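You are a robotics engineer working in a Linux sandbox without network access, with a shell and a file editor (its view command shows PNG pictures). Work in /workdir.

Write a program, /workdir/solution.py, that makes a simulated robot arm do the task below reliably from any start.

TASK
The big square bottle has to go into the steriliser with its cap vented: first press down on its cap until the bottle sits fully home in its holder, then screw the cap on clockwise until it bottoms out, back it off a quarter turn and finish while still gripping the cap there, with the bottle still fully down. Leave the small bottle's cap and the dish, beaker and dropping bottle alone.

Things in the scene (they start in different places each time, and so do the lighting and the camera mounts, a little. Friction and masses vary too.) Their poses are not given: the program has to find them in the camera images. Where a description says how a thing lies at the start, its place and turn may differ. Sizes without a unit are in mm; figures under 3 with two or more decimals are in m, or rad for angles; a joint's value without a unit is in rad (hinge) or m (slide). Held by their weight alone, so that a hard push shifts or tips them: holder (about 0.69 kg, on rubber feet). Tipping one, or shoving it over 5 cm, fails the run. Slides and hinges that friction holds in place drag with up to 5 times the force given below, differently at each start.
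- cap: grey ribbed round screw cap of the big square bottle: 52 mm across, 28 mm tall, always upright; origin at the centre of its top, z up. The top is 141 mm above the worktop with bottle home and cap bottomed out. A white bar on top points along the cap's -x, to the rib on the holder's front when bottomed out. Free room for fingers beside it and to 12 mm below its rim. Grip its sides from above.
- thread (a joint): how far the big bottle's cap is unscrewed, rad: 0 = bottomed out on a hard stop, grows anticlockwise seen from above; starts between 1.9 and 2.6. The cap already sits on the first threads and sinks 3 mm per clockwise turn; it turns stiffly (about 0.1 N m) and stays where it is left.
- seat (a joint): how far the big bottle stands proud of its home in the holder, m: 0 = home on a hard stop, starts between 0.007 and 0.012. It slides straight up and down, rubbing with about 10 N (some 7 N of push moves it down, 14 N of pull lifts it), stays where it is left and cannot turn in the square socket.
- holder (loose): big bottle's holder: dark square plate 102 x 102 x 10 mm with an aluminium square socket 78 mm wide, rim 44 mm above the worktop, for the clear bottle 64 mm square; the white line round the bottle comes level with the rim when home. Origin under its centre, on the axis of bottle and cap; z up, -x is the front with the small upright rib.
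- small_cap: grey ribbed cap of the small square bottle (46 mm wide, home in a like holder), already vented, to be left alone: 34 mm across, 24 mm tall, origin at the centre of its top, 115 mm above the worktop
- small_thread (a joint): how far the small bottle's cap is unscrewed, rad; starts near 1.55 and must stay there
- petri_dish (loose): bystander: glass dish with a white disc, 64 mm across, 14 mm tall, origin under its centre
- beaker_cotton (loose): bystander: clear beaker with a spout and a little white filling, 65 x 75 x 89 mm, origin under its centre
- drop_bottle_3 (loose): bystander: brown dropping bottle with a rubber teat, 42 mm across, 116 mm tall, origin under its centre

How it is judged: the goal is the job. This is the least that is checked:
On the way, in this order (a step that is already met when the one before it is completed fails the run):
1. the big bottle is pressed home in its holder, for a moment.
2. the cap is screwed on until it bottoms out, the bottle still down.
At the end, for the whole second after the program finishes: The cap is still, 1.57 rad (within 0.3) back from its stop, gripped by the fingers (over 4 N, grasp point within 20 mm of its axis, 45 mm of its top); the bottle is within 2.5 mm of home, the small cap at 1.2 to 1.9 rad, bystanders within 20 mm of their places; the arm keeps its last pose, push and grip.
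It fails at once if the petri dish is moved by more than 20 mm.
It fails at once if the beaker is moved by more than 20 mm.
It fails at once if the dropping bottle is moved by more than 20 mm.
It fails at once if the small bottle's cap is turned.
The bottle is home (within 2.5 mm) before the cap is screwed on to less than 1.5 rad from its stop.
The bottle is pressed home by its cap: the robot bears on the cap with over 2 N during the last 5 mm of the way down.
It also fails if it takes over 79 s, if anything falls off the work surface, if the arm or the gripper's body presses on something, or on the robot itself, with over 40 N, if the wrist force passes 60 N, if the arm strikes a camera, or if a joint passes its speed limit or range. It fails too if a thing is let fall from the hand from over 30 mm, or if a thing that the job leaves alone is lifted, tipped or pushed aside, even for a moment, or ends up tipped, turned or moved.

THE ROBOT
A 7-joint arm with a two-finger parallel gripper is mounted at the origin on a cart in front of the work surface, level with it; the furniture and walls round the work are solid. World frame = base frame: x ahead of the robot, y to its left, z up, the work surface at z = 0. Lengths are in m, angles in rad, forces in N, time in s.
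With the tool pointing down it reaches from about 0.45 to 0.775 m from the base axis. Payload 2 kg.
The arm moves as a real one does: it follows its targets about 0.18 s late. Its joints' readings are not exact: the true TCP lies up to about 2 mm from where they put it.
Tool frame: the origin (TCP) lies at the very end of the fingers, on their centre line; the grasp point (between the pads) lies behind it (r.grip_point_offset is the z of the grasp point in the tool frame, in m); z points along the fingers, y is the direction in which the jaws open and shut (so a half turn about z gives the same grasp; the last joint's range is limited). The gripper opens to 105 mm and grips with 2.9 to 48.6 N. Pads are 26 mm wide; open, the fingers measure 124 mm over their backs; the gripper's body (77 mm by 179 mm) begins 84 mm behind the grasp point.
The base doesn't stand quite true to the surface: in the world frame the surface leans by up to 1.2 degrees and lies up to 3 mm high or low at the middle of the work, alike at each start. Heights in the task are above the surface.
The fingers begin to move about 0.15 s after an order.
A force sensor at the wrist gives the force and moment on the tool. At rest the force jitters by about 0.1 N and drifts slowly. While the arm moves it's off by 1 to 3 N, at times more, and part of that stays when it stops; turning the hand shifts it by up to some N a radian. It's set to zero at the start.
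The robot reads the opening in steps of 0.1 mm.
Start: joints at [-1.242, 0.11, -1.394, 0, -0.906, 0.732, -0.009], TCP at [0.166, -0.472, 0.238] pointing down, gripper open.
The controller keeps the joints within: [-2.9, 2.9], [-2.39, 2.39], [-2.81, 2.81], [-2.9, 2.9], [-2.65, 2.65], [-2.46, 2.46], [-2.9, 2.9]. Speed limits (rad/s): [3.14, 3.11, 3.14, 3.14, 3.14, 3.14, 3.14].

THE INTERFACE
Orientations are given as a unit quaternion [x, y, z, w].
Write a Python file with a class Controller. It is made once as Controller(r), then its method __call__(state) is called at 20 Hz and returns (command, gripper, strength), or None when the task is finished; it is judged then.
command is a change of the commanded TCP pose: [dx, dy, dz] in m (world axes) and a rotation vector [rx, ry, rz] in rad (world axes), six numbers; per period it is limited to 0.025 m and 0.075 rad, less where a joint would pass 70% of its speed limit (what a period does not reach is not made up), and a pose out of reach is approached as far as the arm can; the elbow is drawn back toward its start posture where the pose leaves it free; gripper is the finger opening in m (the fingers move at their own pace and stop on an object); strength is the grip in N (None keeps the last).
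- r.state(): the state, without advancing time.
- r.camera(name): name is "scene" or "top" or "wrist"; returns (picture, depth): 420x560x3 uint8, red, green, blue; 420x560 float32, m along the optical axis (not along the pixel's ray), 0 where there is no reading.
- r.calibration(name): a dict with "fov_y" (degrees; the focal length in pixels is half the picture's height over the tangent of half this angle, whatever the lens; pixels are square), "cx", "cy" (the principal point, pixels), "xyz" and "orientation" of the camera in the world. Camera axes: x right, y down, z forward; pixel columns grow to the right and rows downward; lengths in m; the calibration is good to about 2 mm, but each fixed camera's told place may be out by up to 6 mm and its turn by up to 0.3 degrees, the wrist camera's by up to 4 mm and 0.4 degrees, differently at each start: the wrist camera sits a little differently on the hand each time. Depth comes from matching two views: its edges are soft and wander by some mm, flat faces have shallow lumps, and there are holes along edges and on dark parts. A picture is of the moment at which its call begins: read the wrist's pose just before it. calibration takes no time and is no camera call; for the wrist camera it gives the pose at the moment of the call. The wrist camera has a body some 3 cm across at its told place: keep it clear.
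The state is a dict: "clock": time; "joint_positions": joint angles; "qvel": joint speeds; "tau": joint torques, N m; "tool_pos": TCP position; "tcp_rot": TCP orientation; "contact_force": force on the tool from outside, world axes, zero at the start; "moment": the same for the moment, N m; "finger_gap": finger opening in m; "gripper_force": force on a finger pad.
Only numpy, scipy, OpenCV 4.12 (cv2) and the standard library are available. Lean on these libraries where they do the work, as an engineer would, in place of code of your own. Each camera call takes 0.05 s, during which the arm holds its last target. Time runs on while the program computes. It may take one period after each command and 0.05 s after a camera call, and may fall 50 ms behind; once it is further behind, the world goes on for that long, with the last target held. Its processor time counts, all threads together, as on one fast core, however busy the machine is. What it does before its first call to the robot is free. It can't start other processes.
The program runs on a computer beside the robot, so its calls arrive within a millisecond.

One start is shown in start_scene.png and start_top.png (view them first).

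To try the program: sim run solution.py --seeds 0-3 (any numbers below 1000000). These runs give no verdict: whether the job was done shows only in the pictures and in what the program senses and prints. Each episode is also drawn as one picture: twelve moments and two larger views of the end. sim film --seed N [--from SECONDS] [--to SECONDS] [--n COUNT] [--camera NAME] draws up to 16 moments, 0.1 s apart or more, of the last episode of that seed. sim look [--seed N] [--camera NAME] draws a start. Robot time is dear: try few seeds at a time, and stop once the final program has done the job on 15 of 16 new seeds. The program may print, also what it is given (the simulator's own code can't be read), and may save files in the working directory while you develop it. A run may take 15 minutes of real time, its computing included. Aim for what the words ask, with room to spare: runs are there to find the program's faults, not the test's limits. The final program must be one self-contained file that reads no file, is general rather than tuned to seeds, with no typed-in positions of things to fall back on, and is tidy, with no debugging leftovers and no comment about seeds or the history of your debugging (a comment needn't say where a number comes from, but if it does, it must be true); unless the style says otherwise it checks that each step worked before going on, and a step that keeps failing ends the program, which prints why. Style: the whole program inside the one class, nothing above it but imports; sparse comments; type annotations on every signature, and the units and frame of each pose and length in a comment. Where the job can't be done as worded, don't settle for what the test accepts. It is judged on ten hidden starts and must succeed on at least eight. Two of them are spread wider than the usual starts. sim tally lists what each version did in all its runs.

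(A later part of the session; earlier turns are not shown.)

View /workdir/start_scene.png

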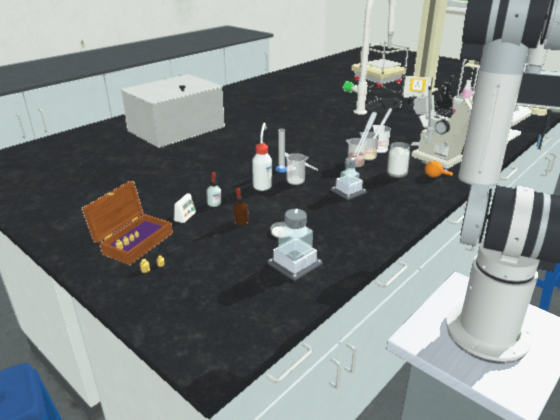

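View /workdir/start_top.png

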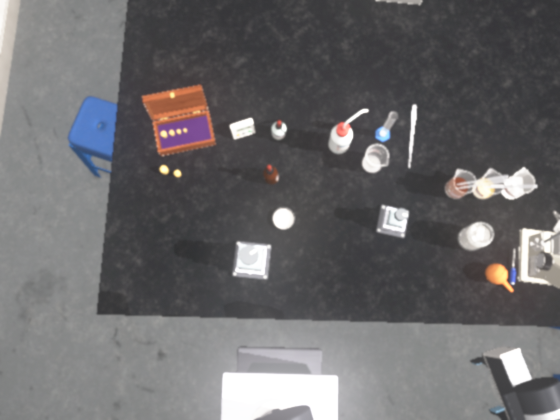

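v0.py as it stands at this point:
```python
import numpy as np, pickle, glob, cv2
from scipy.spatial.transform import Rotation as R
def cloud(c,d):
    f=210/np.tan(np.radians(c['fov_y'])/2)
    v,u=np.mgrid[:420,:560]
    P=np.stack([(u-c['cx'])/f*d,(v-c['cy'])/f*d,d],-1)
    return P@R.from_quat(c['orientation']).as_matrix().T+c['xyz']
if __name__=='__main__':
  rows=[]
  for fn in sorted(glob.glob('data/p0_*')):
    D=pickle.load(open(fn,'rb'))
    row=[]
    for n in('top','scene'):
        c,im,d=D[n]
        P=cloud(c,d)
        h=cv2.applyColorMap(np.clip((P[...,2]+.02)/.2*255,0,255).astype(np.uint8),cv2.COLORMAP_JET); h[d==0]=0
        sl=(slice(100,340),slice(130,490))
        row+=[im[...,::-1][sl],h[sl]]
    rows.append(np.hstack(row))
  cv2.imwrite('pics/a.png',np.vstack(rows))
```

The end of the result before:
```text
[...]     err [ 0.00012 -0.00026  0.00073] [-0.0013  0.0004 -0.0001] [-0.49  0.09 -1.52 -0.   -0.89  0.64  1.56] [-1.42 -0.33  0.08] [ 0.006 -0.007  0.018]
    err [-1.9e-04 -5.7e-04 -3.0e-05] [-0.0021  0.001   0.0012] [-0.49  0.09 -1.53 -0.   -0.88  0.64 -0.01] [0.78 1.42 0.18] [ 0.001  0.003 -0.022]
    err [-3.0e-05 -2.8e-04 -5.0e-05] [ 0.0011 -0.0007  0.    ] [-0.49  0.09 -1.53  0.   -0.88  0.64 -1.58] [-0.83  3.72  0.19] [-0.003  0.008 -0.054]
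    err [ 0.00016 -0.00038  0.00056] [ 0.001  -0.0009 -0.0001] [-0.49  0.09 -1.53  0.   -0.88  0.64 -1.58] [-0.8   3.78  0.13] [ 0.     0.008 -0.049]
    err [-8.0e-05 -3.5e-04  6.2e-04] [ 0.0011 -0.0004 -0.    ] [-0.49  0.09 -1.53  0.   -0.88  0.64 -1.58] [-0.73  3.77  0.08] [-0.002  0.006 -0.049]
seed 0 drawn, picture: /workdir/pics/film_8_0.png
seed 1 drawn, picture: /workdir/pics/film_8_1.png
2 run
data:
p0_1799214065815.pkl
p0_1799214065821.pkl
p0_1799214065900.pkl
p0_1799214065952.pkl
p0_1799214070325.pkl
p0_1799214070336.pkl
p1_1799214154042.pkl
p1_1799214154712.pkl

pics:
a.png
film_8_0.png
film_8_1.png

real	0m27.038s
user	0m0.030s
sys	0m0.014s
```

```bash
cd /workdir; cat > v2.py <<'E'
from v0 import *
rows=[]
for fn in sorted(glob.glob('data/p1_*')):
    log,views=pickle.load(open(fn,'rb'))
    a=[];b=[]
    for i in (0,1,4):
        st,c,im,d=views[i]; P=cloud(c,d)
        h=cv2.applyColorMap(np.clip((P[...,2]+.02)/.2*255,0,255).astype(np.uint8),cv2.COLORMAP_JET); h[d==0]=0
        a.append(im[...,::-1]);b.append(h)
    rows+=[np.hstack(a),np.hstack(b)]
    L=[l for l in log if l[0]=='press']
    for l in L[40::4]:
        st=l[1]; print(round(st['clock'],2),(l[2][2]*1e3).round(1),(st['tool_pos']*1e3).round(2),st['contact_force'].round(1),st['moment'].round(2),st['finger_gap'])
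cv2.imwrite('pics/a.png',np.vstack(rows))
E
python3 v2.py
```

View /workdir/pics/a.png

View /workdir/pics/film_8_0.png

```text
16.65 163.6 [591.99 201.5  165.11] [-1.2 -5.9  0.2] [-0.21  0.04 -0.06] 0.00052
16.85 162.8 [591.74 201.42 164.14] [-1.1 -5.9  0.2] [-0.22  0.03 -0.06] 0.00052
17.05 162.0 [591.75 201.4  163.41] [-1.1 -6.2  0.2] [-0.23  0.04 -0.06] 0.00052
17.25 161.2 [591.93 201.47 162.65] [-1.3 -6.   0.2] [-0.22  0.04 -0.06] 0.00052
17.45 160.4 [591.89 201.49 161.82] [-1.2 -6.1  0.1] [-0.24  0.04 -0.06] 0.00052
17.65 159.6 [591.91 201.46 161.04] [-1.2 -6.1 -0.1] [-0.22  0.03 -0.06] 0.00052
17.85 158.8 [592.04 201.03 160.24] [-1.2 -5.9 -0. ] [-0.23  0.04 -0.05] 0.00052
18.05 158.0 [592.03 201.03 159.43] [-1.2 -6.   0.2] [-0.23  0.03 -0.07] 0.00052
18.25 157.2 [592.06 201.04 158.67] [-1.3 -6.1  0.1] [-0.23  0.04 -0.05] 0.00052
18.45 156.4 [592.06 201.02 157.84] [-1.3 -6.1  0.2] [-0.22  0.03 -0.06] 0.00052
18.65 155.6 [592.05 201.02 157.06] [-1.2 -5.9  0. ] [-0.23  0.03 -0.05] 0.00052
18.85 154.8 [592.05 201.02 156.24] [-1.2 -5.9  0.1] [-0.23  0.03 -0.06] 0.00052
19.05 154.0 [592.07 201.02 155.47] [-1.1 -6.2  1.1] [-0.22  0.05 -0.06] 0.00052
19.25 153.2 [592.11 201.05 155.32] [-2.4 -6.4  5.8] [-0.24  0.3  -0.05] 0.00052
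19.45 152.4 [592.2  201.06 155.2 ] [-3.2 -6.6  8.8] [-0.29  0.46 -0.05] 0.00052
19.65 151.6 [592.21 201.06 154.67] [-3.1 -6.5  8.8] [-0.28  0.48 -0.04] 0.00052
19.85 150.8 [592.19 201.08 154.11] [-3.3 -6.6  8.8] [-0.27  0.5  -0.04] 0.00052
20.05 150.0 [592.2  201.08 153.14] [-3.3 -6.5  8.8] [-0.25  0.49 -0.04] 0.00052
20.25 149.2 [592.21 201.06 152.25] [-3.3 -6.3  8.9] [-0.24  0.5  -0.05] 0.00052
20.45 148.4 [592.21 201.09 151.49] [-3.3 -6.3  8.9] [-0.22  0.49 -0.05] 0.00052
20.65 147.6 [592.18 201.1  150.65] [-3.1 -6.3  8.8] [-0.22  0.49 -0.04] 0.00052
20.85 146.8 [592.21 201.08 149.87] [-3.2 -6.3  9. ] [-0.21  0.48 -0.05] 0.00052
21.05 146.0 [592.21 201.11 149.07] [-3.4 -6.1  8.9] [-0.2   0.51 -0.05] 0.00052
21.25 145.2 [592.21 201.11 148.24] [-3.2 -6.1  8.9] [-0.17  0.5  -0.05] 0.00052
21.45 144.4 [592.23 201.09 147.47] [-3.3 -6.   8.9] [-0.16  0.51 -0.05] 0.00052
21.65 143.6 [592.21 201.12 146.67] [-3.3 -5.7  8.8] [-0.15  0.51 -0.04] 0.00052
21.85 142.8 [592.26 201.1  145.87] [-3.1 -5.8  9. ] [-0.15  0.52 -0.04] 0.00052
22.05 142.0 [592.21 201.09 145.05] [-3.4 -5.8  8.9] [-0.12  0.52 -0.05] 0.00052
22.25 141.2 [592.28 201.14 144.89] [-4.2 -6.  12.9] [-0.14  0.69 -0.04] 0.00052
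22.45 140.4 [592.33 201.15 144.8 ] [-5.3 -6.3 17.1] [-0.21  0.95 -0.04] 0.00052
22.65 139.6 [592.36 201.15 144.72] [-6.1 -6.6 21.1] [-0.25  1.13 -0.03] 0.00052
22.85 138.8 [592.4  201.16 144.68] [-6.7 -6.8 24.8] [-0.29  1.31 -0.04] 0.00052
23.05 138.4 [592.48 201.18 144.65] [-8.  -7.3 28.7] [-0.39  1.57 -0.03] 0.00052
23.25 138.0 [592.48 201.2  144.58] [-8.3 -7.4 30.5] [-0.4   1.64 -0.04] 0.00052
23.45 137.6 [592.49 201.17 144.57] [-8.6 -7.5 32.3] [-0.43  1.73 -0.04] 0.00052
23.65 137.2 [592.58 201.21 144.56] [-9.4 -7.9 34.5] [-0.48  1.92 -0.04] 0.00052
23.85 136.8 [592.55 201.22 144.49] [-9.8 -7.9 36.4] [-0.51  2.   -0.04] 0.00052
24.05 136.4 [592.61 201.21 144.51] [-10.2  -8.1  38.3] [-0.53  2.08 -0.03] 0.00052
24.25 136.0 [592.59 201.2  144.46] [-10.5  -8.2  40.3] [-0.55  2.17 -0.03] 0.00052
24.45 135.6 [592.62 201.23 144.4 ] [-10.9  -8.5  42.1] [-0.6   2.27 -0.03] 0.00052
24.65 135.2 [592.68 201.24 144.4 ] [-11.4  -8.5  44.1] [-0.6   2.35 -0.04] 0.00052
24.85 135.0 [592.65 201.25 144.36] [-11.7  -8.7  45.9] [-0.64  2.45 -0.01] 0.00052
25.05 135.0 [592.65 201.23 144.32] [-11.8  -8.8  46.6] [-0.66  2.49 -0.03] 0.00052
25.25 135.0 [592.67 201.26 144.34] [-11.9  -8.8  46.7] [-0.66  2.49 -0.02] 0.00052
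25.45 135.0 [592.69 201.24 144.37] [-12.   -8.8  46.7] [-0.66  2.5  -0.03] 0.00052
25.65 135.0 [592.68 201.28 144.35] [-12.   -8.8  46.7] [-0.67  2.5  -0.03] 0.00052
16.65 163.6 [ 430.4  -224.    165.05] [-0.9  3.7  0.2] [-0.01 -0.   -0.05] 0.00052
16.85 162.8 [ 430.52 -224.04  164.26] [-0.9  3.7  0.1] [-0.    0.01 -0.06] 0.00052
17.05 162.0 [ 430.41 -224.    163.44] [-0.9  3.7  0.1] [-0.    0.01 -0.05] 0.00052
17.25 161.2 [ 430.4  -223.99  162.64] [-0.9  3.8  0. ] [ 0.    0.02 -0.05] 0.00052
17.45 160.4 [ 430.37 -224.    161.84] [-0.9  3.8  0.3] [-0.    0.   -0.05] 0.00052
17.65 159.6 [ 430.4  -223.99  161.06] [-0.9  3.7  0. ] [-0.   -0.01 -0.05] 0.00052
17.85 158.8 [ 430.41 -223.98  160.28] [-0.7  3.9  0.2] [-0.01  0.   -0.06] 0.00052
18.05 158.0 [ 430.4  -223.99  159.47] [-0.8  3.9  0.2] [-0.01  0.01 -0.05] 0.00052
18.25 157.2 [ 430.41 -224.01  158.68] [-0.7  3.7  0.3] [-0.01  0.01 -0.06] 0.00052
18.45 156.4 [ 430.16 -224.43  157.86] [-1.   3.8  0.2] [ 0.    0.02 -0.06] 0.00052
18.65 155.6 [ 430.14 -224.43  157.07] [-0.9  3.8  0.1] [-0.    0.   -0.06] 0.00052
18.85 154.8 [ 430.16 -224.44  156.28] [-0.7  3.8  0.2] [-0.01  0.   -0.05] 0.00052
19.05 154.0 [ 430.17 -224.42  155.47] [-0.8  3.7  0.1] [-0.01  0.   -0.05] 0.00052
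19.25 153.2 [ 430.17 -224.42  154.69] [-0.7  3.5  0.3] [-0.    0.01 -0.05] 0.00052
19.45 152.4 [ 430.16 -224.41  153.87] [-0.7  3.5  0.2] [-0.01  0.01 -0.06] 0.00052
19.65 151.6 [ 430.15 -224.43  153.08] [-0.9  3.6  0.1] [-0.    0.01 -0.06] 0.00052
19.85 150.8 [ 430.17 -224.4   152.27] [-0.9  3.6  0.1] [-0.01  0.01 -0.05] 0.00052
20.05 150.0 [ 430.18 -224.43  151.47] [-1.   3.7  0.1] [-0.    0.01 -0.06] 0.00052
20.25 149.2 [ 430.15 -224.42  150.67] [-0.8  3.7  0.1] [-0.02 -0.   -0.05] 0.00052
20.45 148.4 [ 430.16 -224.42  149.89] [-0.8  3.9  1.2] [ 0.04  0.02 -0.05] 0.00052
20.65 147.6 [ 430.23 -224.46  149.76] [-2.1  4.6  6.6] [ 0.25  0.25 -0.05] 0.00052
20.85 146.8 [ 430.25 -224.47  149.51] [-2.4  4.7  8.7] [ 0.3   0.28 -0.05] 0.00052
21.05 146.0 [ 430.25 -224.45  148.87] [-2.6  5.   8.9] [ 0.34  0.35 -0.04] 0.00052
21.25 145.2 [ 430.24 -224.46  147.83] [-2.1  4.8  8.7] [ 0.31  0.26 -0.04] 0.00052
21.45 144.4 [ 430.26 -224.46  147.05] [-2.3  5.   8.9] [ 0.36  0.28 -0.04] 0.00052
21.65 143.6 [ 430.26 -224.45  146.23] [-2.1  5.2  8.9] [ 0.36  0.26 -0.04] 0.00052
21.85 142.8 [ 430.25 -224.43  145.44] [-2.3  5.3  9. ] [ 0.41  0.31 -0.05] 0.00052
22.05 142.0 [ 430.26 -224.46  144.64] [-2.   5.2  8.8] [ 0.4   0.24 -0.04] 0.00052
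22.25 141.2 [ 430.23 -224.44  143.83] [-1.8  5.4  8.9] [ 0.39  0.21 -0.03] 0.00052
22.45 140.4 [ 430.25 -224.44  143.02] [-2.   5.4  8.9] [ 0.43  0.22 -0.05] 0.00052
22.65 139.6 [ 430.24 -224.44  142.23] [-2.3  5.5  9. ] [ 0.46  0.25 -0.04] 0.00052
22.85 138.8 [ 430.24 -224.45  141.45] [-1.9  5.7  8.9] [ 0.46  0.22 -0.03] 0.00052
23.05 138.0 [ 430.24 -224.43  140.62] [-1.8  5.8  8.9] [ 0.45  0.18 -0.05] 0.00052
23.25 137.2 [ 430.27 -224.45  140.25] [-2.5  6.1 11.8] [ 0.55  0.3  -0.05] 0.00052
23.45 136.4 [ 430.29 -224.47  140.13] [-3.4  6.8 17.1] [ 0.68  0.47 -0.05] 0.00052
23.65 135.6 [ 430.36 -224.5   140.07] [-4.8  7.5 21.8] [ 0.82  0.74 -0.05] 0.00052
23.85 134.9 [ 430.41 -224.52  140.02] [-5.4  7.9 26.1] [ 0.91  0.89 -0.05] 0.00052
24.05 134.5 [ 430.41 -224.53  139.94] [-6.1  8.3 29.4] [ 0.98  1.03 -0.05] 0.00052
24.25 134.1 [ 430.45 -224.54  139.89] [-6.8  8.7 32.1] [ 1.06  1.16 -0.05] 0.00052
24.45 133.7 [ 430.45 -224.55  139.82] [-7.1  9.  34.3] [ 1.11  1.24 -0.05] 0.00052
24.65 133.3 [ 430.46 -224.56  139.81] [-7.5  9.2 36.4] [ 1.15  1.31 -0.06] 0.00052
24.85 132.9 [ 430.5  -224.57  139.76] [-8.1  9.5 38.8] [ 1.24  1.47 -0.06] 0.00052
25.05 132.5 [ 430.53 -224.61  139.74] [-8.7  9.8 40.9] [ 1.27  1.55 -0.04] 0.00052
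25.25 132.1 [ 430.53 -224.6   139.7 ] [-9.  10.1 43.1] [ 1.31  1.63 -0.05] 0.00052
25.45 131.8 [ 430.55 -224.61  139.67] [-9.4 10.2 45.2] [ 1.36  1.72 -0.05] 0.00052
25.65 131.8 [ 430.56 -224.62  139.64] [-9.7 10.5 46.4] [ 1.38  1.76 -0.06] 0.00052
25.85 131.8 [ 430.59 -224.59  139.64] [-9.7 10.5 46.6] [ 1.38  1.78 -0.06] 0.00052
26.05 131.8 [ 430.55 -224.6   139.63] [-9.7 10.5 46.6] [ 1.39  1.77 -0.05] 0.00052
26.25 131.8 [ 430.58 -224.61  139.63] [-9.8 10.5 46.6] [ 1.4   1.78 -0.06] 0.00052
```

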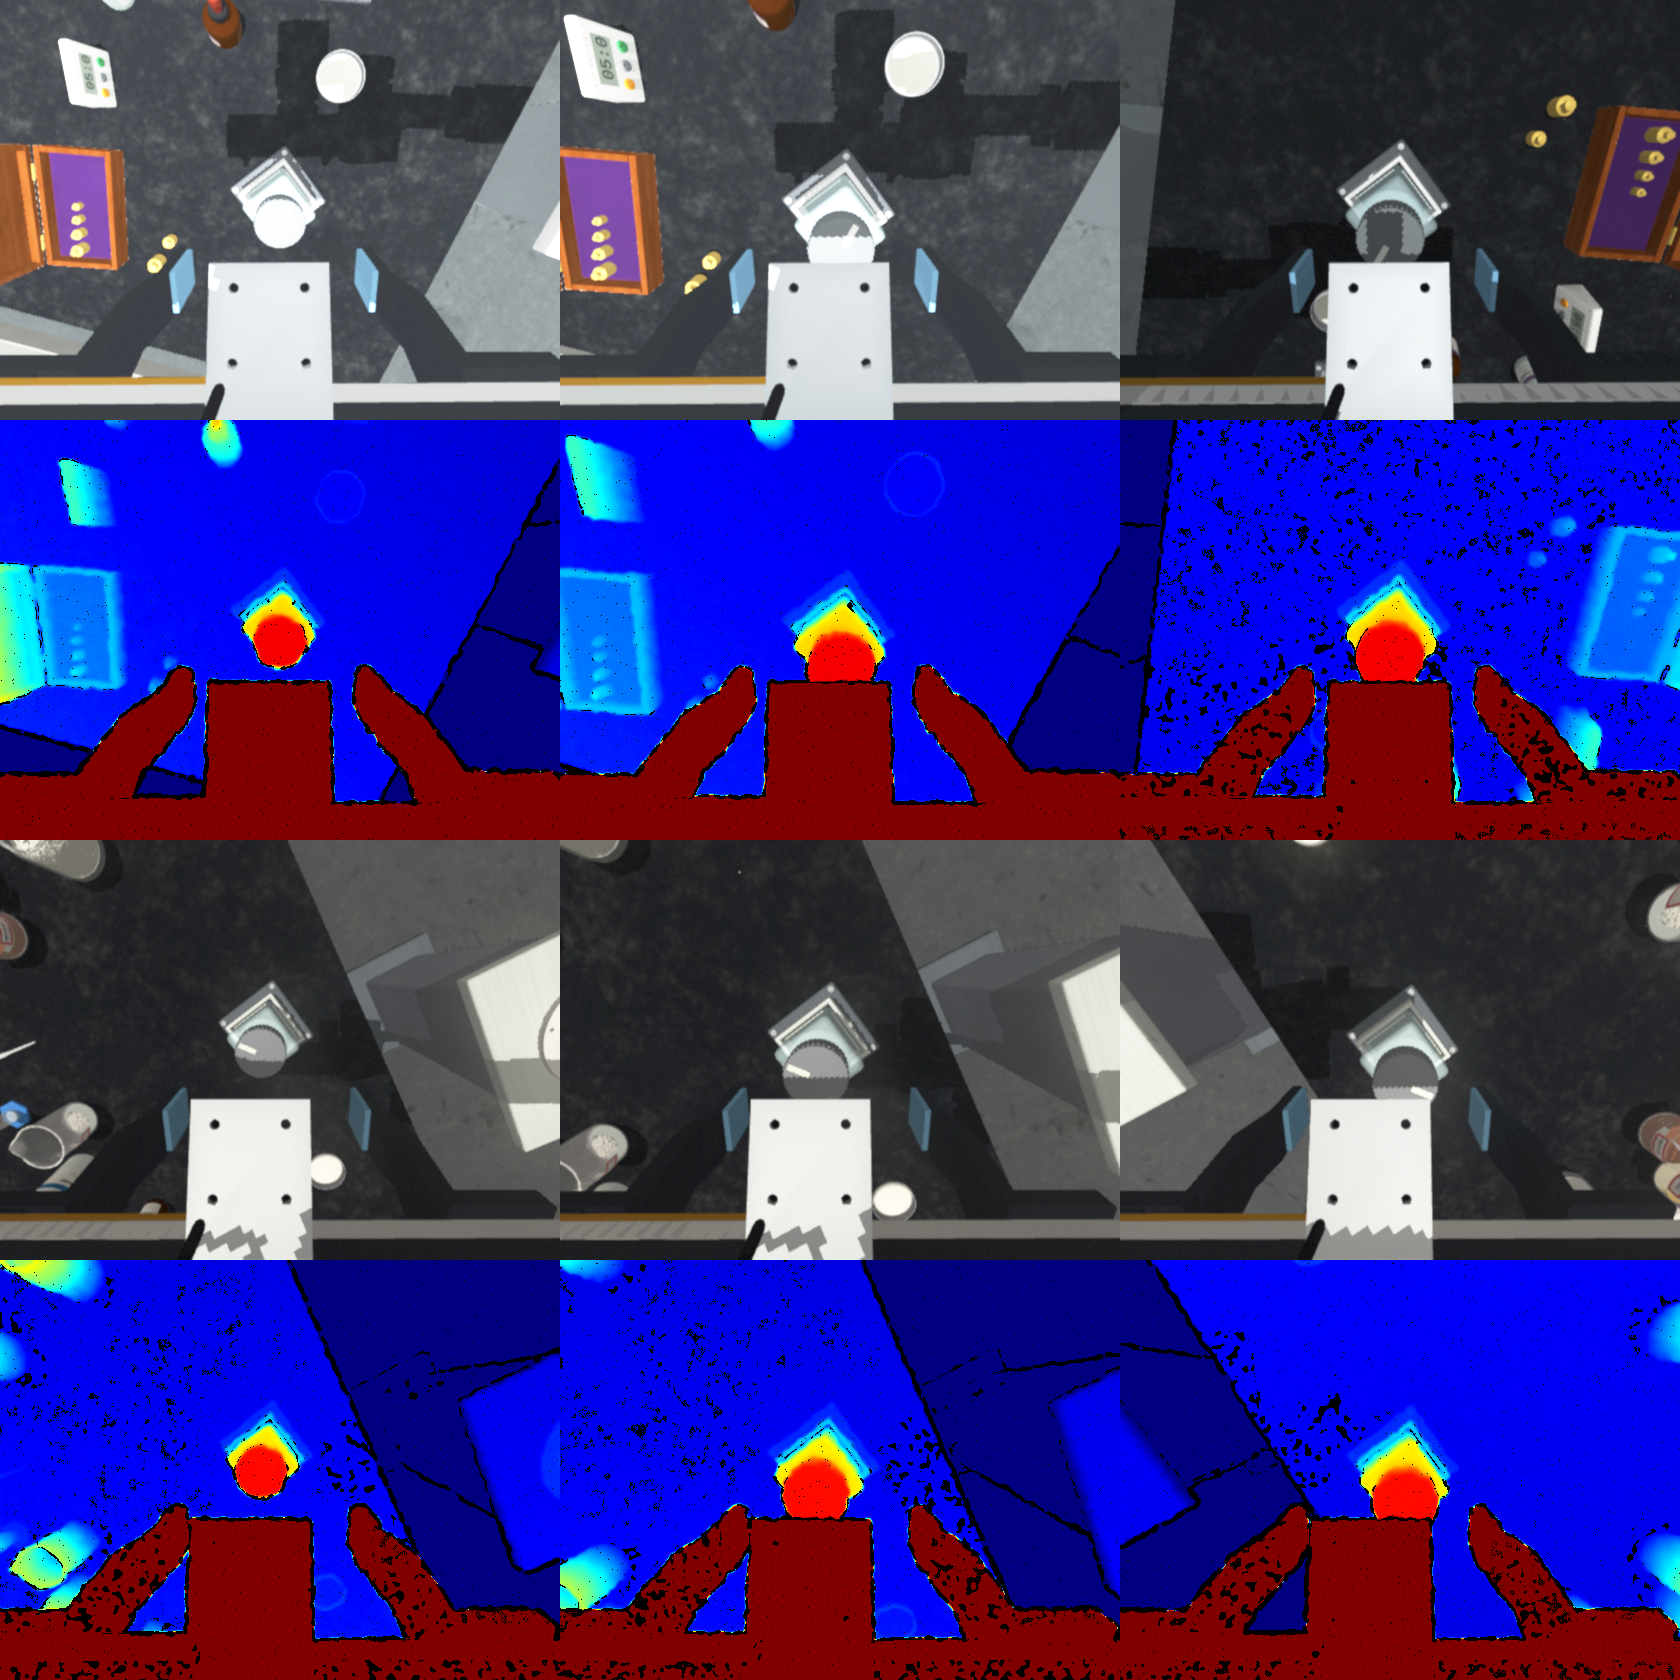

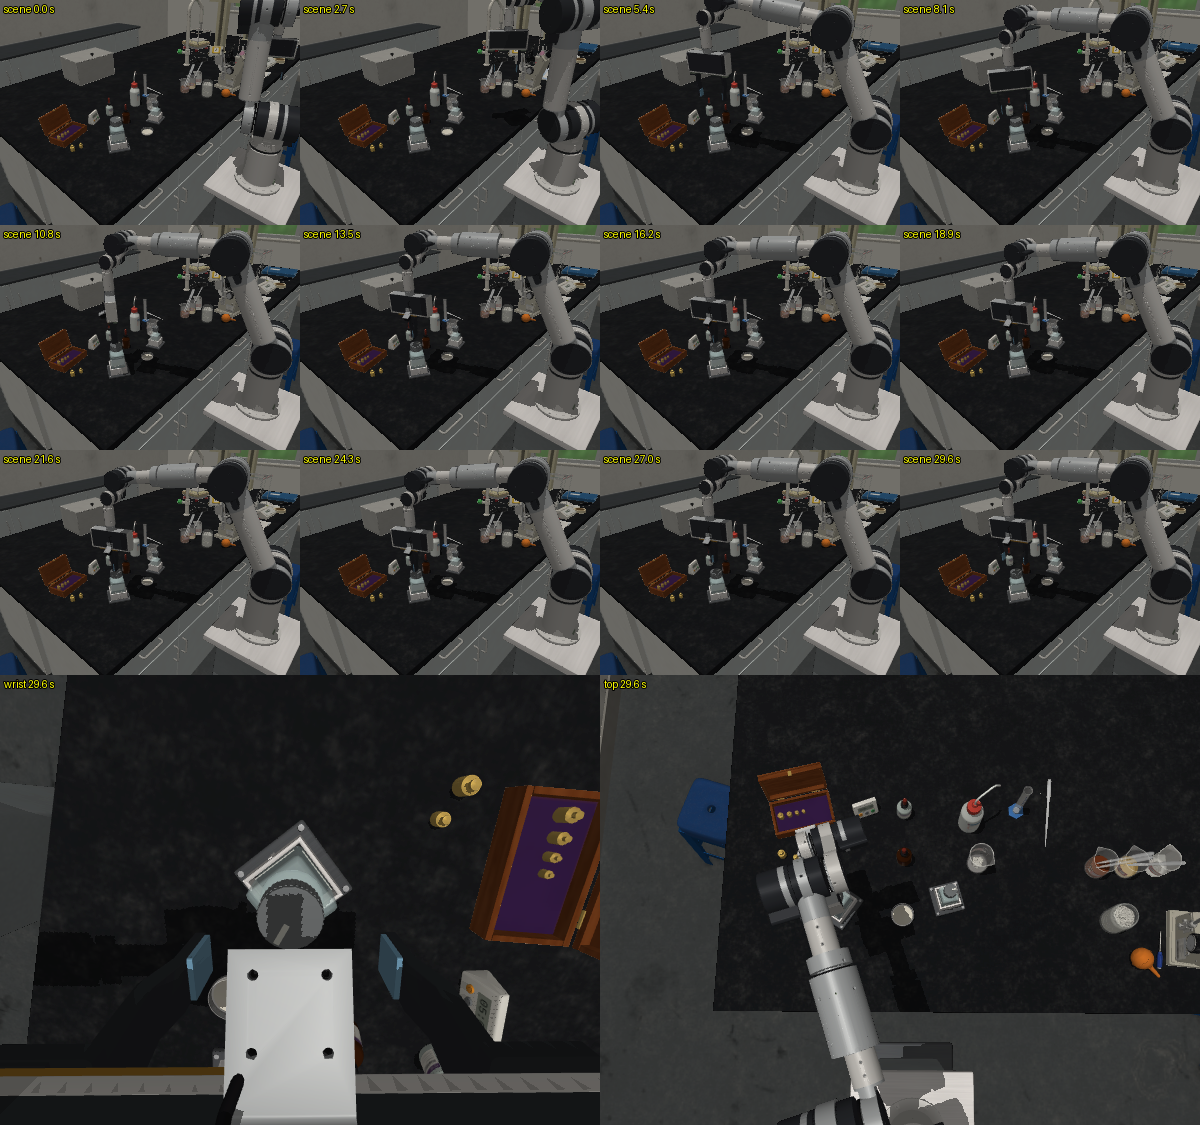

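```bash
cd /workdir; cat > v3.py <<'E'
from v0 import *
from scipy import ndimage as N
from scipy.optimize import least_squares
for fn in sorted(glob.glob('data/p1_*')):
    log,views=pickle.load(open(fn,'rb'))
    for i in (0,1,2,3,4,6):
        st,c,im,d=views[i]; P=cloud(c,d); g=st['tool_pos'][:2]
        rr=np.linalg.norm(P[...,:2]-g,axis=-1)
        m=(d>0)&(rr>.08)&(rr<.25)&(abs(P[...,2])<.025)
        Q=P[m][::7]; A=np.c_[Q[:,:2]-g,np.ones(len(Q))]
        pl=least_squares(lambda p:A@p-Q[:,2],[0,0,np.median(Q[:,2])],loss='cauchy',f_scale=.002).x
        H=P[...,2]-(P[...,:2]-g)@pl[:2]-pl[2]
        t=(d>0)&(rr<.05)&(H>.125)&(H<.17)
        top=np.median(H[t]); t&=abs(H-top)<.004
        t=N.binary_fill_holes(N.binary_closing(t,iterations=2))
        z=np.median(P[t&(d>0)][:,2])
        ray=cloud(c,np.ones_like(d))-c['xyz']
        X=c['xyz']+ray*((z-c['xyz'][2])/ray[...,2:])
        l,k=N.label(t); t=l==np.argmax(np.bincount(l.ravel())[1:])+1
        e=t&~N.binary_erosion(t); E=X[e][:,:2]
        ft=least_squares(lambda p:np.linalg.norm(E-p[:2],axis=1)-p[2],[*g,.026],loss='cauchy',f_scale=.001)
        print(i,'plane',pl.round(4),'top',top.round(4),'z',z.round(4),'circle',(ft.x*1e3).round(2),'rms',ft.fun.std().round(4),'cent',(X[t][:,:2].mean(0)*1e3).round(2))
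E
python3 v3.py
```

```text
0 plane [0.0091 0.0143 0.0041] top 0.1526 z 0.1569 circle [586.73 205.51  23.98] rms 0.0009 cent [586.88 205.33]
1 plane [0.009  0.0146 0.0042] top 0.1527 z 0.157 circle [586.86 203.57  23.79] rms 0.0047 cent [588.65 199.21]
2 plane [0.0091 0.0145 0.0042] top 0.1527 z 0.157 circle [586.89 203.73  23.82] rms 0.0048 cent [588.7  199.14]
3 plane [-0.0003  0.0152  0.0043] top 0.1525 z 0.1571 circle [586.97 205.19  23.63] rms 0.0044 cent [591.56 206.76]
4 plane [-0.      0.006   0.0043] top 0.1526 z 0.1571 circle [585.52 204.02  24.21] rms 0.002 cent [584.86 205.75]
6 plane [-0.      0.0061  0.0043] top 0.1422 z 0.1466 circle [586.25 203.53  24.44] rms 0.0008 cent [586.12 203.91]
0 plane [0.0091 0.0116 0.0034] top 0.1501 z 0.1537 circle [ 442.47 -234.53   23.82] rms 0.0007 cent [ 442.29 -234.86]
1 plane [0.0086 0.0113 0.0028] top 0.1502 z 0.1532 circle [ 441.98 -235.52   23.87] rms 0.002 cent [ 441.19 -237.03]
2 plane [0.0086 0.0115 0.0028] top 0.1503 z 0.1532 circle [ 441.87 -235.49   23.54] rms 0.0017 cent [ 441.24 -236.71]
3 plane [0.0037 0.0126 0.0028] top 0.1502 z 0.1531 circle [ 441.52 -228.84   24.06] rms 0.0006 cent [ 441.97 -229.12]
4 plane [0.0024 0.0077 0.0028] top 0.1502 z 0.1532 circle [ 435.79 -229.19   23.73] rms 0.0043 cent [ 437.89 -225.25]
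6 plane [0.0023 0.0076 0.0028] top 0.1409 z 0.1438 circle [ 435.54 -229.42   23.58] rms 0.0028 cent [ 436.79 -227.14]
```

```bash
cd /workdir; cat > solution.py <<'E'
from collections import deque
from typing import Any, Generator

import cv2
import numpy as np
from scipy import ndimage
from scipy.optimize import least_squares
from scipy.spatial.transform import Rotation


class Controller:
    """Presses the big bottle home, screws its cap down to the stop and backs it off a quarter turn.

    Positions are in m in the world frame; heights are in m above the worktop. A yaw is in rad,
    anticlockwise about the worktop's normal, from world x to the wrist camera's side of the hand.
    """

    # A step yields one command per period: [dx, dy, dz] in m, [rx, ry, rz] in rad, world axes.
    Step = Generator[np.ndarray, None, Any]

    PERIOD = 0.05  # s
    CAP_DIAMETER = 0.052  # m
    LEAD = 0.003 / (2 * np.pi)  # m the cap rises per rad of unscrewing
    HOME_HEIGHT = 0.142  # m, cap top with the bottle home and the cap still loose
    HOME_TOLERANCE = 0.003  # m, on the camera's measure of that height
    CAP_HEIGHTS = (0.128, 0.175)  # m, band in which the cap top is sought
    LOOK_CLEARANCE = 0.105  # m, TCP above the cap top for a wrist picture
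    HOVER_CLEARANCE = 0.007  # m, TCP above the cap top before pressing
    GRIP_DEPTH = 0.023  # m, TCP below the cap top when gripping
    OPENING = 0.085  # m between the pads
    GRIP_FORCE = 45.0  # N
    PRESS_LIMIT = 55.0  # N
    STEADYING_PUSH = 18.0  # N down on the cap, so that the holder's feet resist the turning
    FINAL_PUSH = 5.0  # N
    STOP_TORQUE = 0.18  # N m above the thread's running torque
    FREE_TURN = 1.5  # rad the cap can be screwed on with no stop to be expected
    MAX_TURN = 3.3  # rad
    VENT_TURN = np.pi / 2  # rad
    ATTEMPTS = 3

    def __init__(self, r: Any) -> None:
        self.robot = r
        self.state: dict = {}
        self.opening = self.OPENING  # m
        self.normal = np.array([0.0, 0.0, 1.0])  # of the worktop, world frame
        self.force_zero = np.zeros(3)  # N, world frame
        self.force_bias = np.zeros(3)  # N, tool frame: the sensor error that turns with the hand
        self.torque_zero = 0.0  # N m about the normal
        self.steps = self._job()

    def __call__(self, state: dict) -> tuple[np.ndarray, float, float] | None:
        self.state = state
        try:
            return next(self.steps), self.opening, self.GRIP_FORCE
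        except StopIteration:
            print("Done: bottle home, cap bottomed out and backed off a quarter turn.")
        except RuntimeError as reason:
            print(f"Stopped: {reason}")
        return None

    # The job

    def _job(self) -> Step:
        # cap: centre of the cap's top, m, world frame
        cap, height, yaw = yield from self._find_cap()
        cap = yield from self._seat_bottle(cap, height, yaw)
        yield from self._grip_cap(cap, yaw)
        stop_yaw = yield from self._screw_to_stop()
        yield from self._back_off(stop_yaw)

    def _find_cap(self) -> Step:
        """Returns the cap top's centre (m, world), its height (m) and the yaw to work from (rad)."""
        for attempt in range(self.ATTEMPTS):
            candidates = self._candidates()
            if not candidates:
                yield from self._wait(0.2)
                continue
            guess = candidates[attempt % len(candidates)]
            # Starting anticlockwise leaves the last joint room for the whole clockwise turn.
            work_yaw = np.arctan2(guess[1], guess[0]) + np.pi / 2
            centres, heights, normals, forces, turns = [], [], [], [], []
            # Views half a turn apart carry opposite errors of the camera mount and force sensor.
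            for yaw in (work_yaw - np.pi, work_yaw):
                yield from self._move(guess + self.LOOK_CLEARANCE * self.normal, yaw)
                view = self._view_cap(guess)
                if view is None:
                    break
                guess = view[0]
                force, _ = yield from self._mean_load()
                for values, value in zip((centres, heights, normals, forces, turns),
                                         (*view, force, self._orientation())):
                    values.append(value)
            else:
                self.normal = np.mean(normals, axis=0)
                self.normal /= np.linalg.norm(self.normal)
                self.force_bias = turns[1].inv().apply((forces[1] - forces[0]) * [0.5, 0.5, 0.0])
                self.view_error = (centres[1] - centres[0]) / 2  # m, world frame, at the work yaw
                return np.mean(centres, axis=0), np.mean(heights), work_yaw
        raise RuntimeError("the big bottle's cap was not found")

    def _seat_bottle(self, cap: np.ndarray, height: float, yaw: float) -> Step:
        """Presses until feel and camera agree it is home; returns the cap top's centre (m, world)."""
        for _ in range(self.ATTEMPTS):
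            self.opening = 0.0
            yield from self._move(cap + self.HOVER_CLEARANCE * self.normal, yaw)
            yield from self._await_fingers()
            yield from self._tare()
            felt_stop = yield from self._press(height - self.HOME_HEIGHT)
            yield from self._unload()
            yield from self._move(cap + self.HOVER_CLEARANCE * self.normal, yaw, settle=0.0)
            self.opening = self.OPENING
            yield from self._move(cap + self.LOOK_CLEARANCE * self.normal, yaw)
            view = self._view_cap(cap)
            if view is None:
                raise RuntimeError("the cap was lost from view after pressing")
            cap, height = view[0] - self.view_error, view[1]
            print(f"Pressed: stop felt {felt_stop}, cap top {height * 1e3:.1f} mm above the worktop.")
            if felt_stop and abs(height - self.HOME_HEIGHT) < self.HOME_TOLERANCE:
                return cap
        raise RuntimeError("the bottle does not go home in its holder")

    def _press(self, proud: float) -> Step:
        """Pushes down a bottle seen `proud` m above home; returns whether its stop was felt."""
        touch = None  # m along the normal, world frame
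        recent: deque = deque(maxlen=9)
        for _ in range(round(14.0 / self.PERIOD)):
            force = self._force()
            push, level = force @ self.normal, self.state["tool_pos"] @ self.normal
            recent.append((push, level))
            if touch is None and push > 2.0:
                touch = level
            # At the stop the push climbs while the hand stands, as it also does before the slide.
            if touch is not None and touch - level > proud - self.HOME_TOLERANCE:
                if push - recent[0][0] > 3.0 and recent[0][1] - level < 0.0004 and push > 22.0:
                    return True
            if np.linalg.norm(force) > self.PRESS_LIMIT:
                return False
            speed = np.interp(push, [25.0, 45.0], [0.005, 0.002])  # m/s
            yield self._command(self._give_way(force) - speed * self.normal)
        return False

    def _unload(self) -> Step:
        for _ in range(round(3.0 / self.PERIOD)):
            force = self._force()
            if force @ self.normal < 4.0:
                return
            yield self._command(self._give_way(force) + 0.008 * self.normal)

    def _grip_cap(self, cap: np.ndarray, yaw: float) -> Step:
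        """Grips the sides of the cap whose top centre is `cap` (m, world)."""
        for _ in range(self.ATTEMPTS):
            yield from self._move(cap + self.HOVER_CLEARANCE * self.normal, yaw, settle=0.3)
            yield from self._tare()
            yield from self._move(cap - self.GRIP_DEPTH * self.normal, yaw, guard=10.0)
            yield from self._tare()
            self.opening = 0.0
            yield from self._hold(0.0, 1.5)
            if self._gripping():
                yield from self._hold(self.STEADYING_PUSH, 1.5)
                return
            self.opening = self.OPENING
            yield from self._await_fingers()
        raise RuntimeError("the fingers do not get hold of the cap")

    def _screw_to_stop(self) -> Step:
        """Turns clockwise until the torque climbs; returns the hand's yaw at the stop (rad)."""
        start = self._yaw()
        torques = []  # N m
        rate = 0.0  # rad/s
        for _ in range(round(25.0 / self.PERIOD)):
            turned = self._wrap(start - self._yaw() - np.pi / 2) + np.pi / 2
            torques.append(self._torque())
            if not self._gripping():
                raise RuntimeError("the grip was lost while screwing the cap on")
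            if turned > self.MAX_TURN:
                break
            if turned > self.FREE_TURN:
                running = np.median(torques[-40:-5])
                if np.mean(torques[-2:]) > running + self.STOP_TORQUE:
                    print(f"Bottomed out after {turned:.2f} rad, running torque {running:.2f} N m.")
                    return self._yaw()
            rate = min(rate + 0.05, np.interp(turned, [self.FREE_TURN - 0.3, self.FREE_TURN], [0.6, 0.15]))
            yield self._turn(-rate, self.STEADYING_PUSH)
        raise RuntimeError("the cap's stop was not felt")

    def _back_off(self, stop_yaw: float) -> Step:
        """Unscrews a quarter turn from the hand's yaw at the stop (rad) and stays gripping."""
        rate = 0.0  # rad/s
        for _ in range(round(8.0 / self.PERIOD)):
            remaining = self._wrap(stop_yaw + self.VENT_TURN - self._yaw())
            if remaining < 0.015:
                break
            rate = min(rate + 0.05, 0.6, 0.03 + 1.5 * remaining)
            yield self._turn(rate, self.STEADYING_PUSH)
        yield from self._hold(self.FINAL_PUSH, 2.0)
        yield from self._wait(0.5)
        vented = self._wrap(self._yaw() - stop_yaw)
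        print(f"Backed off {vented:.2f} rad.")
        if not self._gripping():
            raise RuntimeError("the grip was lost while backing the cap off")
        if abs(vented - self.VENT_TURN) > 0.1:
            raise RuntimeError("the cap did not come back a quarter turn")

    # Motion

    def _command(self, velocity: np.ndarray, rate: float = 0.0) -> np.ndarray:
        """One period at `velocity` (m/s, world), turning at `rate` (rad/s) about the normal."""
        return np.concatenate([velocity, rate * self.normal]) * self.PERIOD

    def _wait(self, seconds: float) -> Step:
        for _ in range(round(seconds / self.PERIOD)):
            yield np.zeros(6)

    def _move(self, target: np.ndarray, yaw: float, settle: float = 0.5, guard: float = np.inf) -> Step:
        """Takes the TCP to `target` (m, world) on an arc round the base, square to the worktop.

        The hand ends at `yaw` (rad); a force over `guard` (N) on the way ends the program.
        """
        position, orientation = self.state["tool_pos"], self._orientation()
        start, end = (np.array([np.hypot(p[0], p[1]), np.arctan2(p[1], p[0]), p[2]])
                      for p in (position, target))
        # Counted from the arm's own direction, the turn never passes the last joint's limits.
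        turn = self._wrap(yaw - end[1]) - self._wrap(self._yaw() - start[1]) + end[1] - start[1]
        lean = Rotation.align_vectors([-self.normal], [orientation.apply([0, 0, 1])])[0].as_rotvec()
        distance = np.linalg.norm(target - position)
        seconds = max(0.5 + 3.0 * np.sqrt(distance), 0.5 + 0.7 * abs(turn))
        shares = (1 - np.cos(np.linspace(0, np.pi, round(seconds / self.PERIOD) + 1))) / 2
        for share, step in zip(shares[1:], np.diff(shares)):
            if np.linalg.norm(self._force()) > guard:
                raise RuntimeError("the fingers met something on the way down round the cap")
            radius, azimuth, z = start + share * (end - start)
            waypoint = np.array([radius * np.cos(azimuth), radius * np.sin(azimuth), z])
            yield np.concatenate([waypoint - position, step * (turn * self.normal + lean)])
            position = waypoint
        yield from self._wait(settle)

    def _give_way(self, force: np.ndarray) -> np.ndarray:
        """Velocity (m/s, world) that relieves the sideways part of `force` (N, world)."""
        sideways = force - (force @ self.normal) * self.normal
        return np.clip(0.0005 * sideways, -0.004, 0.004)

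    def _turn(self, rate: float, push: float) -> np.ndarray:
        """Follows the thread at `rate` (rad/s, anticlockwise) while bearing down with `push` N."""
        force = self._force()
        if np.linalg.norm(force) > self.PRESS_LIMIT:
            raise RuntimeError("the force on the cap grew too large")
        rise = self.LEAD * rate + 0.0003 * (force @ self.normal - push)  # m/s
        return self._command(self._give_way(force) + rise * self.normal, rate)

    def _hold(self, push: float, seconds: float) -> Step:
        for _ in range(round(seconds / self.PERIOD)):
            yield self._turn(0.0, push)

    def _await_fingers(self) -> Step:
        for _ in range(round(3.0 / self.PERIOD)):
            if abs(self.state["finger_gap"] - self.opening) < 0.003:
                return
            yield np.zeros(6)
        raise RuntimeError("the fingers do not reach their opening")

    # Feel

    @staticmethod
    def _wrap(angle: float) -> float:
        return (angle + np.pi) % (2 * np.pi) - np.pi

    def _orientation(self) -> Rotation:
        return Rotation.from_quat(self.state["tcp_rot"])

    def _yaw(self) -> float:
        side = self._orientation().apply([-1, 0, 0])
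        return np.arctan2(side[1], side[0])

    def _force(self) -> np.ndarray:
        """Force on the tool, N, world frame."""
        return self.state["contact_force"] - self._orientation().apply(self.force_bias) - self.force_zero

    def _torque(self) -> float:
        """Torque on the tool about the normal, N m; positive when the cap resists screwing on."""
        return self.state["moment"] @ self.normal - self.torque_zero

    def _mean_load(self) -> Step:
        """Returns the force (N, world) and torque (N m) averaged over a short rest."""
        loads = []
        for _ in range(5):
            yield np.zeros(6)
            loads.append([*self._force(), self._torque()])
        mean = np.mean(loads, axis=0)
        return mean[:3], mean[3]

    def _tare(self) -> Step:
        force, torque = yield from self._mean_load()
        self.force_zero += force
        self.torque_zero += torque

    def _gripping(self) -> bool:
        return (abs(self.state["finger_gap"] - self.CAP_DIAMETER) < 0.005
                and self.state["gripper_force"] > self.GRIP_FORCE / 2)

    # Sight

    def _capture(self, name: str) -> tuple[np.ndarray, np.ndarray, np.ndarray]:
        """Returns the camera's place (m, world), pixel rays per m of depth (world), and points
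        (m, world; NaN where there is no reading)."""
        calibration = self.robot.calibration(name)
        _, depth = self.robot.camera(name)
        focal = depth.shape[0] / 2 / np.tan(np.radians(calibration["fov_y"]) / 2)
        rows, columns = np.indices(depth.shape)
        rays = np.dstack([(columns - calibration["cx"]) / focal, (rows - calibration["cy"]) / focal,
                          np.ones(depth.shape)])
        rays = rays @ Rotation.from_quat(calibration["orientation"]).as_matrix().T
        origin = np.asarray(calibration["xyz"])
        return origin, rays, origin + rays * np.where(depth > 0, depth, np.nan)[..., None]

    @staticmethod
    def _worktop(points: np.ndarray, region: np.ndarray) -> tuple[np.ndarray, np.ndarray]:
        """Fits the worktop within `region`; returns its normal (world) and all points' heights (m)."""
        sample = points[region & (np.abs(points[..., 2]) < 0.03)][::13]
        if len(sample) < 100:
            raise RuntimeError("the worktop is not seen")
        design = np.column_stack([sample[:, :2], np.ones(len(sample))])

        def misfit(plane: np.ndarray) -> np.ndarray:
            return design @ plane - sample[:, 2]

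        plane = least_squares(misfit, [0, 0, np.median(sample[:, 2])], loss="cauchy", f_scale=0.002).x
        normal = np.array([-plane[0], -plane[1], 1.0])
        return normal / np.linalg.norm(normal), points @ normal - plane[2]

    def _candidates(self) -> list[np.ndarray]:
        """Tops (m, world) in the top camera that could be the big cap, likeliest first."""
        _, _, points = self._capture("top")
        in_reach = (points[..., 0] > 0.25) & (np.hypot(points[..., 0], points[..., 1]) < 0.8)
        _, heights = self._worktop(points, in_reach)
        labels, count = ndimage.label(in_reach & (heights > self.CAP_HEIGHTS[0]))
        ranked = []
        for label in range(1, count + 1):
            blob = labels == label
            if blob.sum() < 40:
                continue
            top = np.percentile(heights[blob], 75)
            centre = points[blob & (heights > top - 0.015)].mean(axis=0)
            diameter = 2 * np.sqrt(2 * points[blob][:, :2].var(axis=0).sum())  # m, taken as a disc
            if top < self.CAP_HEIGHTS[1]:
                misfit = abs(diameter - self.CAP_DIAMETER) + abs(top - np.mean(self.CAP_HEIGHTS))
                ranked.append((misfit, label, centre))
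        return [centre for _, _, centre in sorted(ranked)]

    def _view_cap(self, guess: np.ndarray) -> tuple[np.ndarray, float, np.ndarray] | None:
        """Measures the cap near `guess` (m, world) with the wrist camera.

        Returns its top's centre (m, world), its height (m) and the worktop's normal (world).
        """
        views = []
        for _ in range(3):
            origin, rays, points = self._capture("wrist")
            offset = np.linalg.norm(points[..., :2] - guess[:2], axis=-1)
            normal, heights = self._worktop(points, (offset > 0.08) & (offset < 0.25))
            face = (offset < 0.06) & (heights > self.CAP_HEIGHTS[0]) & (heights < self.CAP_HEIGHTS[1])
            if face.sum() < 300:
                continue
            height = np.median(heights[face])
            face = ndimage.binary_closing(face & (np.abs(heights - height) < 0.004), iterations=2)
            contours, _ = cv2.findContours(face.astype(np.uint8), cv2.RETR_EXTERNAL, cv2.CHAIN_APPROX_NONE)
            if not contours:
                continue
            columns, rows = max(contours, key=cv2.contourArea)[:, 0].T
            z = np.nanmedian(points[face][:, 2])
            rim = origin + rays[rows, columns] * (z - origin[2]) / rays[rows, columns, 2:]

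            def misfit(circle: np.ndarray) -> np.ndarray:
                return np.linalg.norm(rim[:, :2] - circle[:2], axis=1) - circle[2]

            fit = least_squares(misfit, [*rim[:, :2].mean(axis=0), self.CAP_DIAMETER / 2],
                                loss="cauchy", f_scale=0.001)
            if abs(2 * fit.x[2] - self.CAP_DIAMETER) < 0.009 and np.median(np.abs(fit.fun)) < 0.002:
                views.append([*fit.x[:2], z, height, *normal])
        if not views:
            return None
        mean = np.mean(views, axis=0)
        return mean[:3], mean[3], mean[4:]
E
cat > devtail.py <<'E'

import pickle, time
Base = Controller
class Controller(Base):
    def __init__(s, r):
        s.log=[]; s.pics=[]; s.ph=''; super().__init__(r)
    def __call__(s, st):
        out=super().__call__(st)
        g=s.steps; names=[]
        while g is not None and hasattr(g,'gi_code'):
            names.append(g.gi_code.co_name); g=g.gi_yieldfrom
        s.log.append((names,st,s._force(),s._torque(),s._yaw(),None if out is None else out[0]))
        if out is None:
            tag='%d'%(time.time()*1000%1e8); print('tag',tag)
            pickle.dump((s.log,s.pics),open('/workdir/data/d_%s.pkl'%tag,'wb'))
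        return out
    def _view_cap(s,g):
        v=super()._view_cap(g)
        s.pics.append((s.robot.calibration('wrist'),*s.robot.camera('wrist'),v))
        print('  view t=%.1f'%s.state['clock'],None if v is None else ((v[0]*1e3).round(1),round(v[1]*1e3,1),v[2].round(4)),s.state['joint_positions'].round(2))
        return v
    def _candidates(s):
        c=super()._candidates(); print('  cands',[x.round(3) for x in c]); return c
    def _find_cap(s):
        s.found=yield from super()._find_cap()
        return s.found
    def _job(s):
        yield from super()._job()
        print('  END t=%.1f'%s.state['clock'],s._force().round(1),round(s._torque(),2),s.state['tool_pos'].round(4))
        yield from s._wait(1)
        yield from s._hold(0,1)
        s.opening=s.OPENING
        yield from s._await_fingers()
        cap,h,yaw=s.found
        yield from s._move(cap+[0,0,.07],s._yaw())
        yield from s._move(cap+[0,0,.08],yaw)
        s._view_cap(cap)
        yield from s._move(cap+[0,0,.08],yaw-np.pi)
        s._view_cap(cap)
E
cat solution.py devtail.py > dev.py; time sim run dev.py --seeds 2-3
cat > show.py <<'E'
import sys,pickle,numpy as np
np.set_printoptions(suppress=True,linewidth=200)
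log,pics=pickle.load(open('data/d_%s.pkl'%sys.argv[1],'rb'))
step=int(sys.argv[2]); want=sys.argv[3:]
for n,st,f,t,y,c in log[::step]:
    if any(w in n for w in want): print('%.2f'%st['clock'],n[-1][:9].ljust(9),(st['tool_pos']*1e3).round(1),'yaw %.3f'%y,f.round(1),'T %.3f'%t,st['moment'][:2].round(2),'gap %.1f g %.1f'%(st['finger_gap']*1e3,st['gripper_force']))
E
```

```text
seed 2: ran (50.75 s)
  peaks (forces smoothed over 0.04 s; joint_speed as a share of its limit): {'wrist_N': 28.01, 'joint_speed': 0.48}
  printed:
      cands [array([0.524, 0.211, 0.16 ])]
      view t=3.7 (array([523. , 210.8, 156.4]), np.float64(153.7), array([-0.0013, -0.0102,  0.9999])) [ 0.37  0.28 -1.15 -0.   -0.86  0.85  1.56]
      view t=7.3 (array([523.5, 207.2, 156.4]), np.float64(153.6), array([-0.0076, -0.0099,  0.9999])) [ 0.37  0.28 -1.16 -0.   -0.86  0.84 -1.35]
      view t=18.6 (array([523.6, 207.4, 144.9]), np.float64(142.3), array([-0.0077, -0.0108,  0.9999])) [ 0.37  0.27 -1.17  0.01 -0.86  0.83 -1.59]
    Pressed: stop felt True, cap top 142.3 mm above the worktop.
    Bottomed out after 2.28 rad, running torque 0.11 N m.
    Backed off 1.57 rad.
      END t=40.0 [2.9 1.  7.3] -0.07 [0.5236 0.2095 0.1213]
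      view t=45.9 (array([521.5, 206.2, 144.6]), np.float64(142.0), array([-0.0075, -0.0106,  0.9999])) [ 0.37  0.27 -1.22  0.01 -0.85  0.79 -1.59]
      view t=49.2 (array([520. , 209.6, 144.6]), np.float64(141.9), array([-0.0012, -0.0096,  1.    ])) [ 0.37  0.27 -1.22  0.01 -0.85  0.79  1.33]
    Done: bottle home, cap bottomed out and backed off a quarter turn.
    tag 14340224
seed 3: ran (52.1 s)
  peaks (forces smoothed over 0.04 s; joint_speed as a share of its limit): {'wrist_N': 31.17, 'joint_speed': 0.48}
  printed:
      cands [array([ 0.424, -0.124,  0.159])]
      view t=3.0 (array([ 426.4, -123.7,  152.6]), np.float64(150.6), array([-0.0097, -0.0119,  0.9999])) [-0.29 -0.05 -1.49  0.   -0.97  0.73  1.56]
      view t=6.7 (array([ 424.2, -120.5,  152.6]), np.float64(150.6), array([-8.0e-04, -8.9e-03,  1.0e+00])) [-0.29 -0.04 -1.5  -0.   -0.97  0.72 -1.35]
      view t=17.6 (array([ 423.7, -120.7,  144.1]), np.float64(142.1), array([-0.0011, -0.0078,  1.    ])) [-0.3  -0.05 -1.5   0.01 -0.97  0.72 -1.59]
    Pressed: stop felt True, cap top 142.1 mm above the worktop.
    Bottomed out after 2.60 rad, running torque 0.10 N m.
    Backed off 1.57 rad.
      END t=41.1 [-0.1  0.1 -6.6] 0.0 [ 0.4256 -0.1226  0.1219]
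      view t=47.2 (array([ 423.1, -120.8,  143.6]), np.float64(141.7), array([-0.0013, -0.008 ,  1.    ])) [-0.3  -0.04 -1.56  0.01 -0.95  0.68 -1.58]
      view t=50.6 (array([ 425.7, -124. ,  143.6]), np.float64(141.7), array([-0.0087, -0.0131,  0.9999])) [-0.3  -0.04 -1.55  0.01 -0.95  0.68  1.33]
    Done: bottle home, cap bottomed out and backed off a quarter turn.
    tag 14341122
seed 2 drawn, picture: /workdir/pics/film_10_2.png
seed 3 drawn, picture: /workdir/pics/film_10_3.png
2 run

real	0m44.095s
user	0m0.020s
sys	0m0.010s
```

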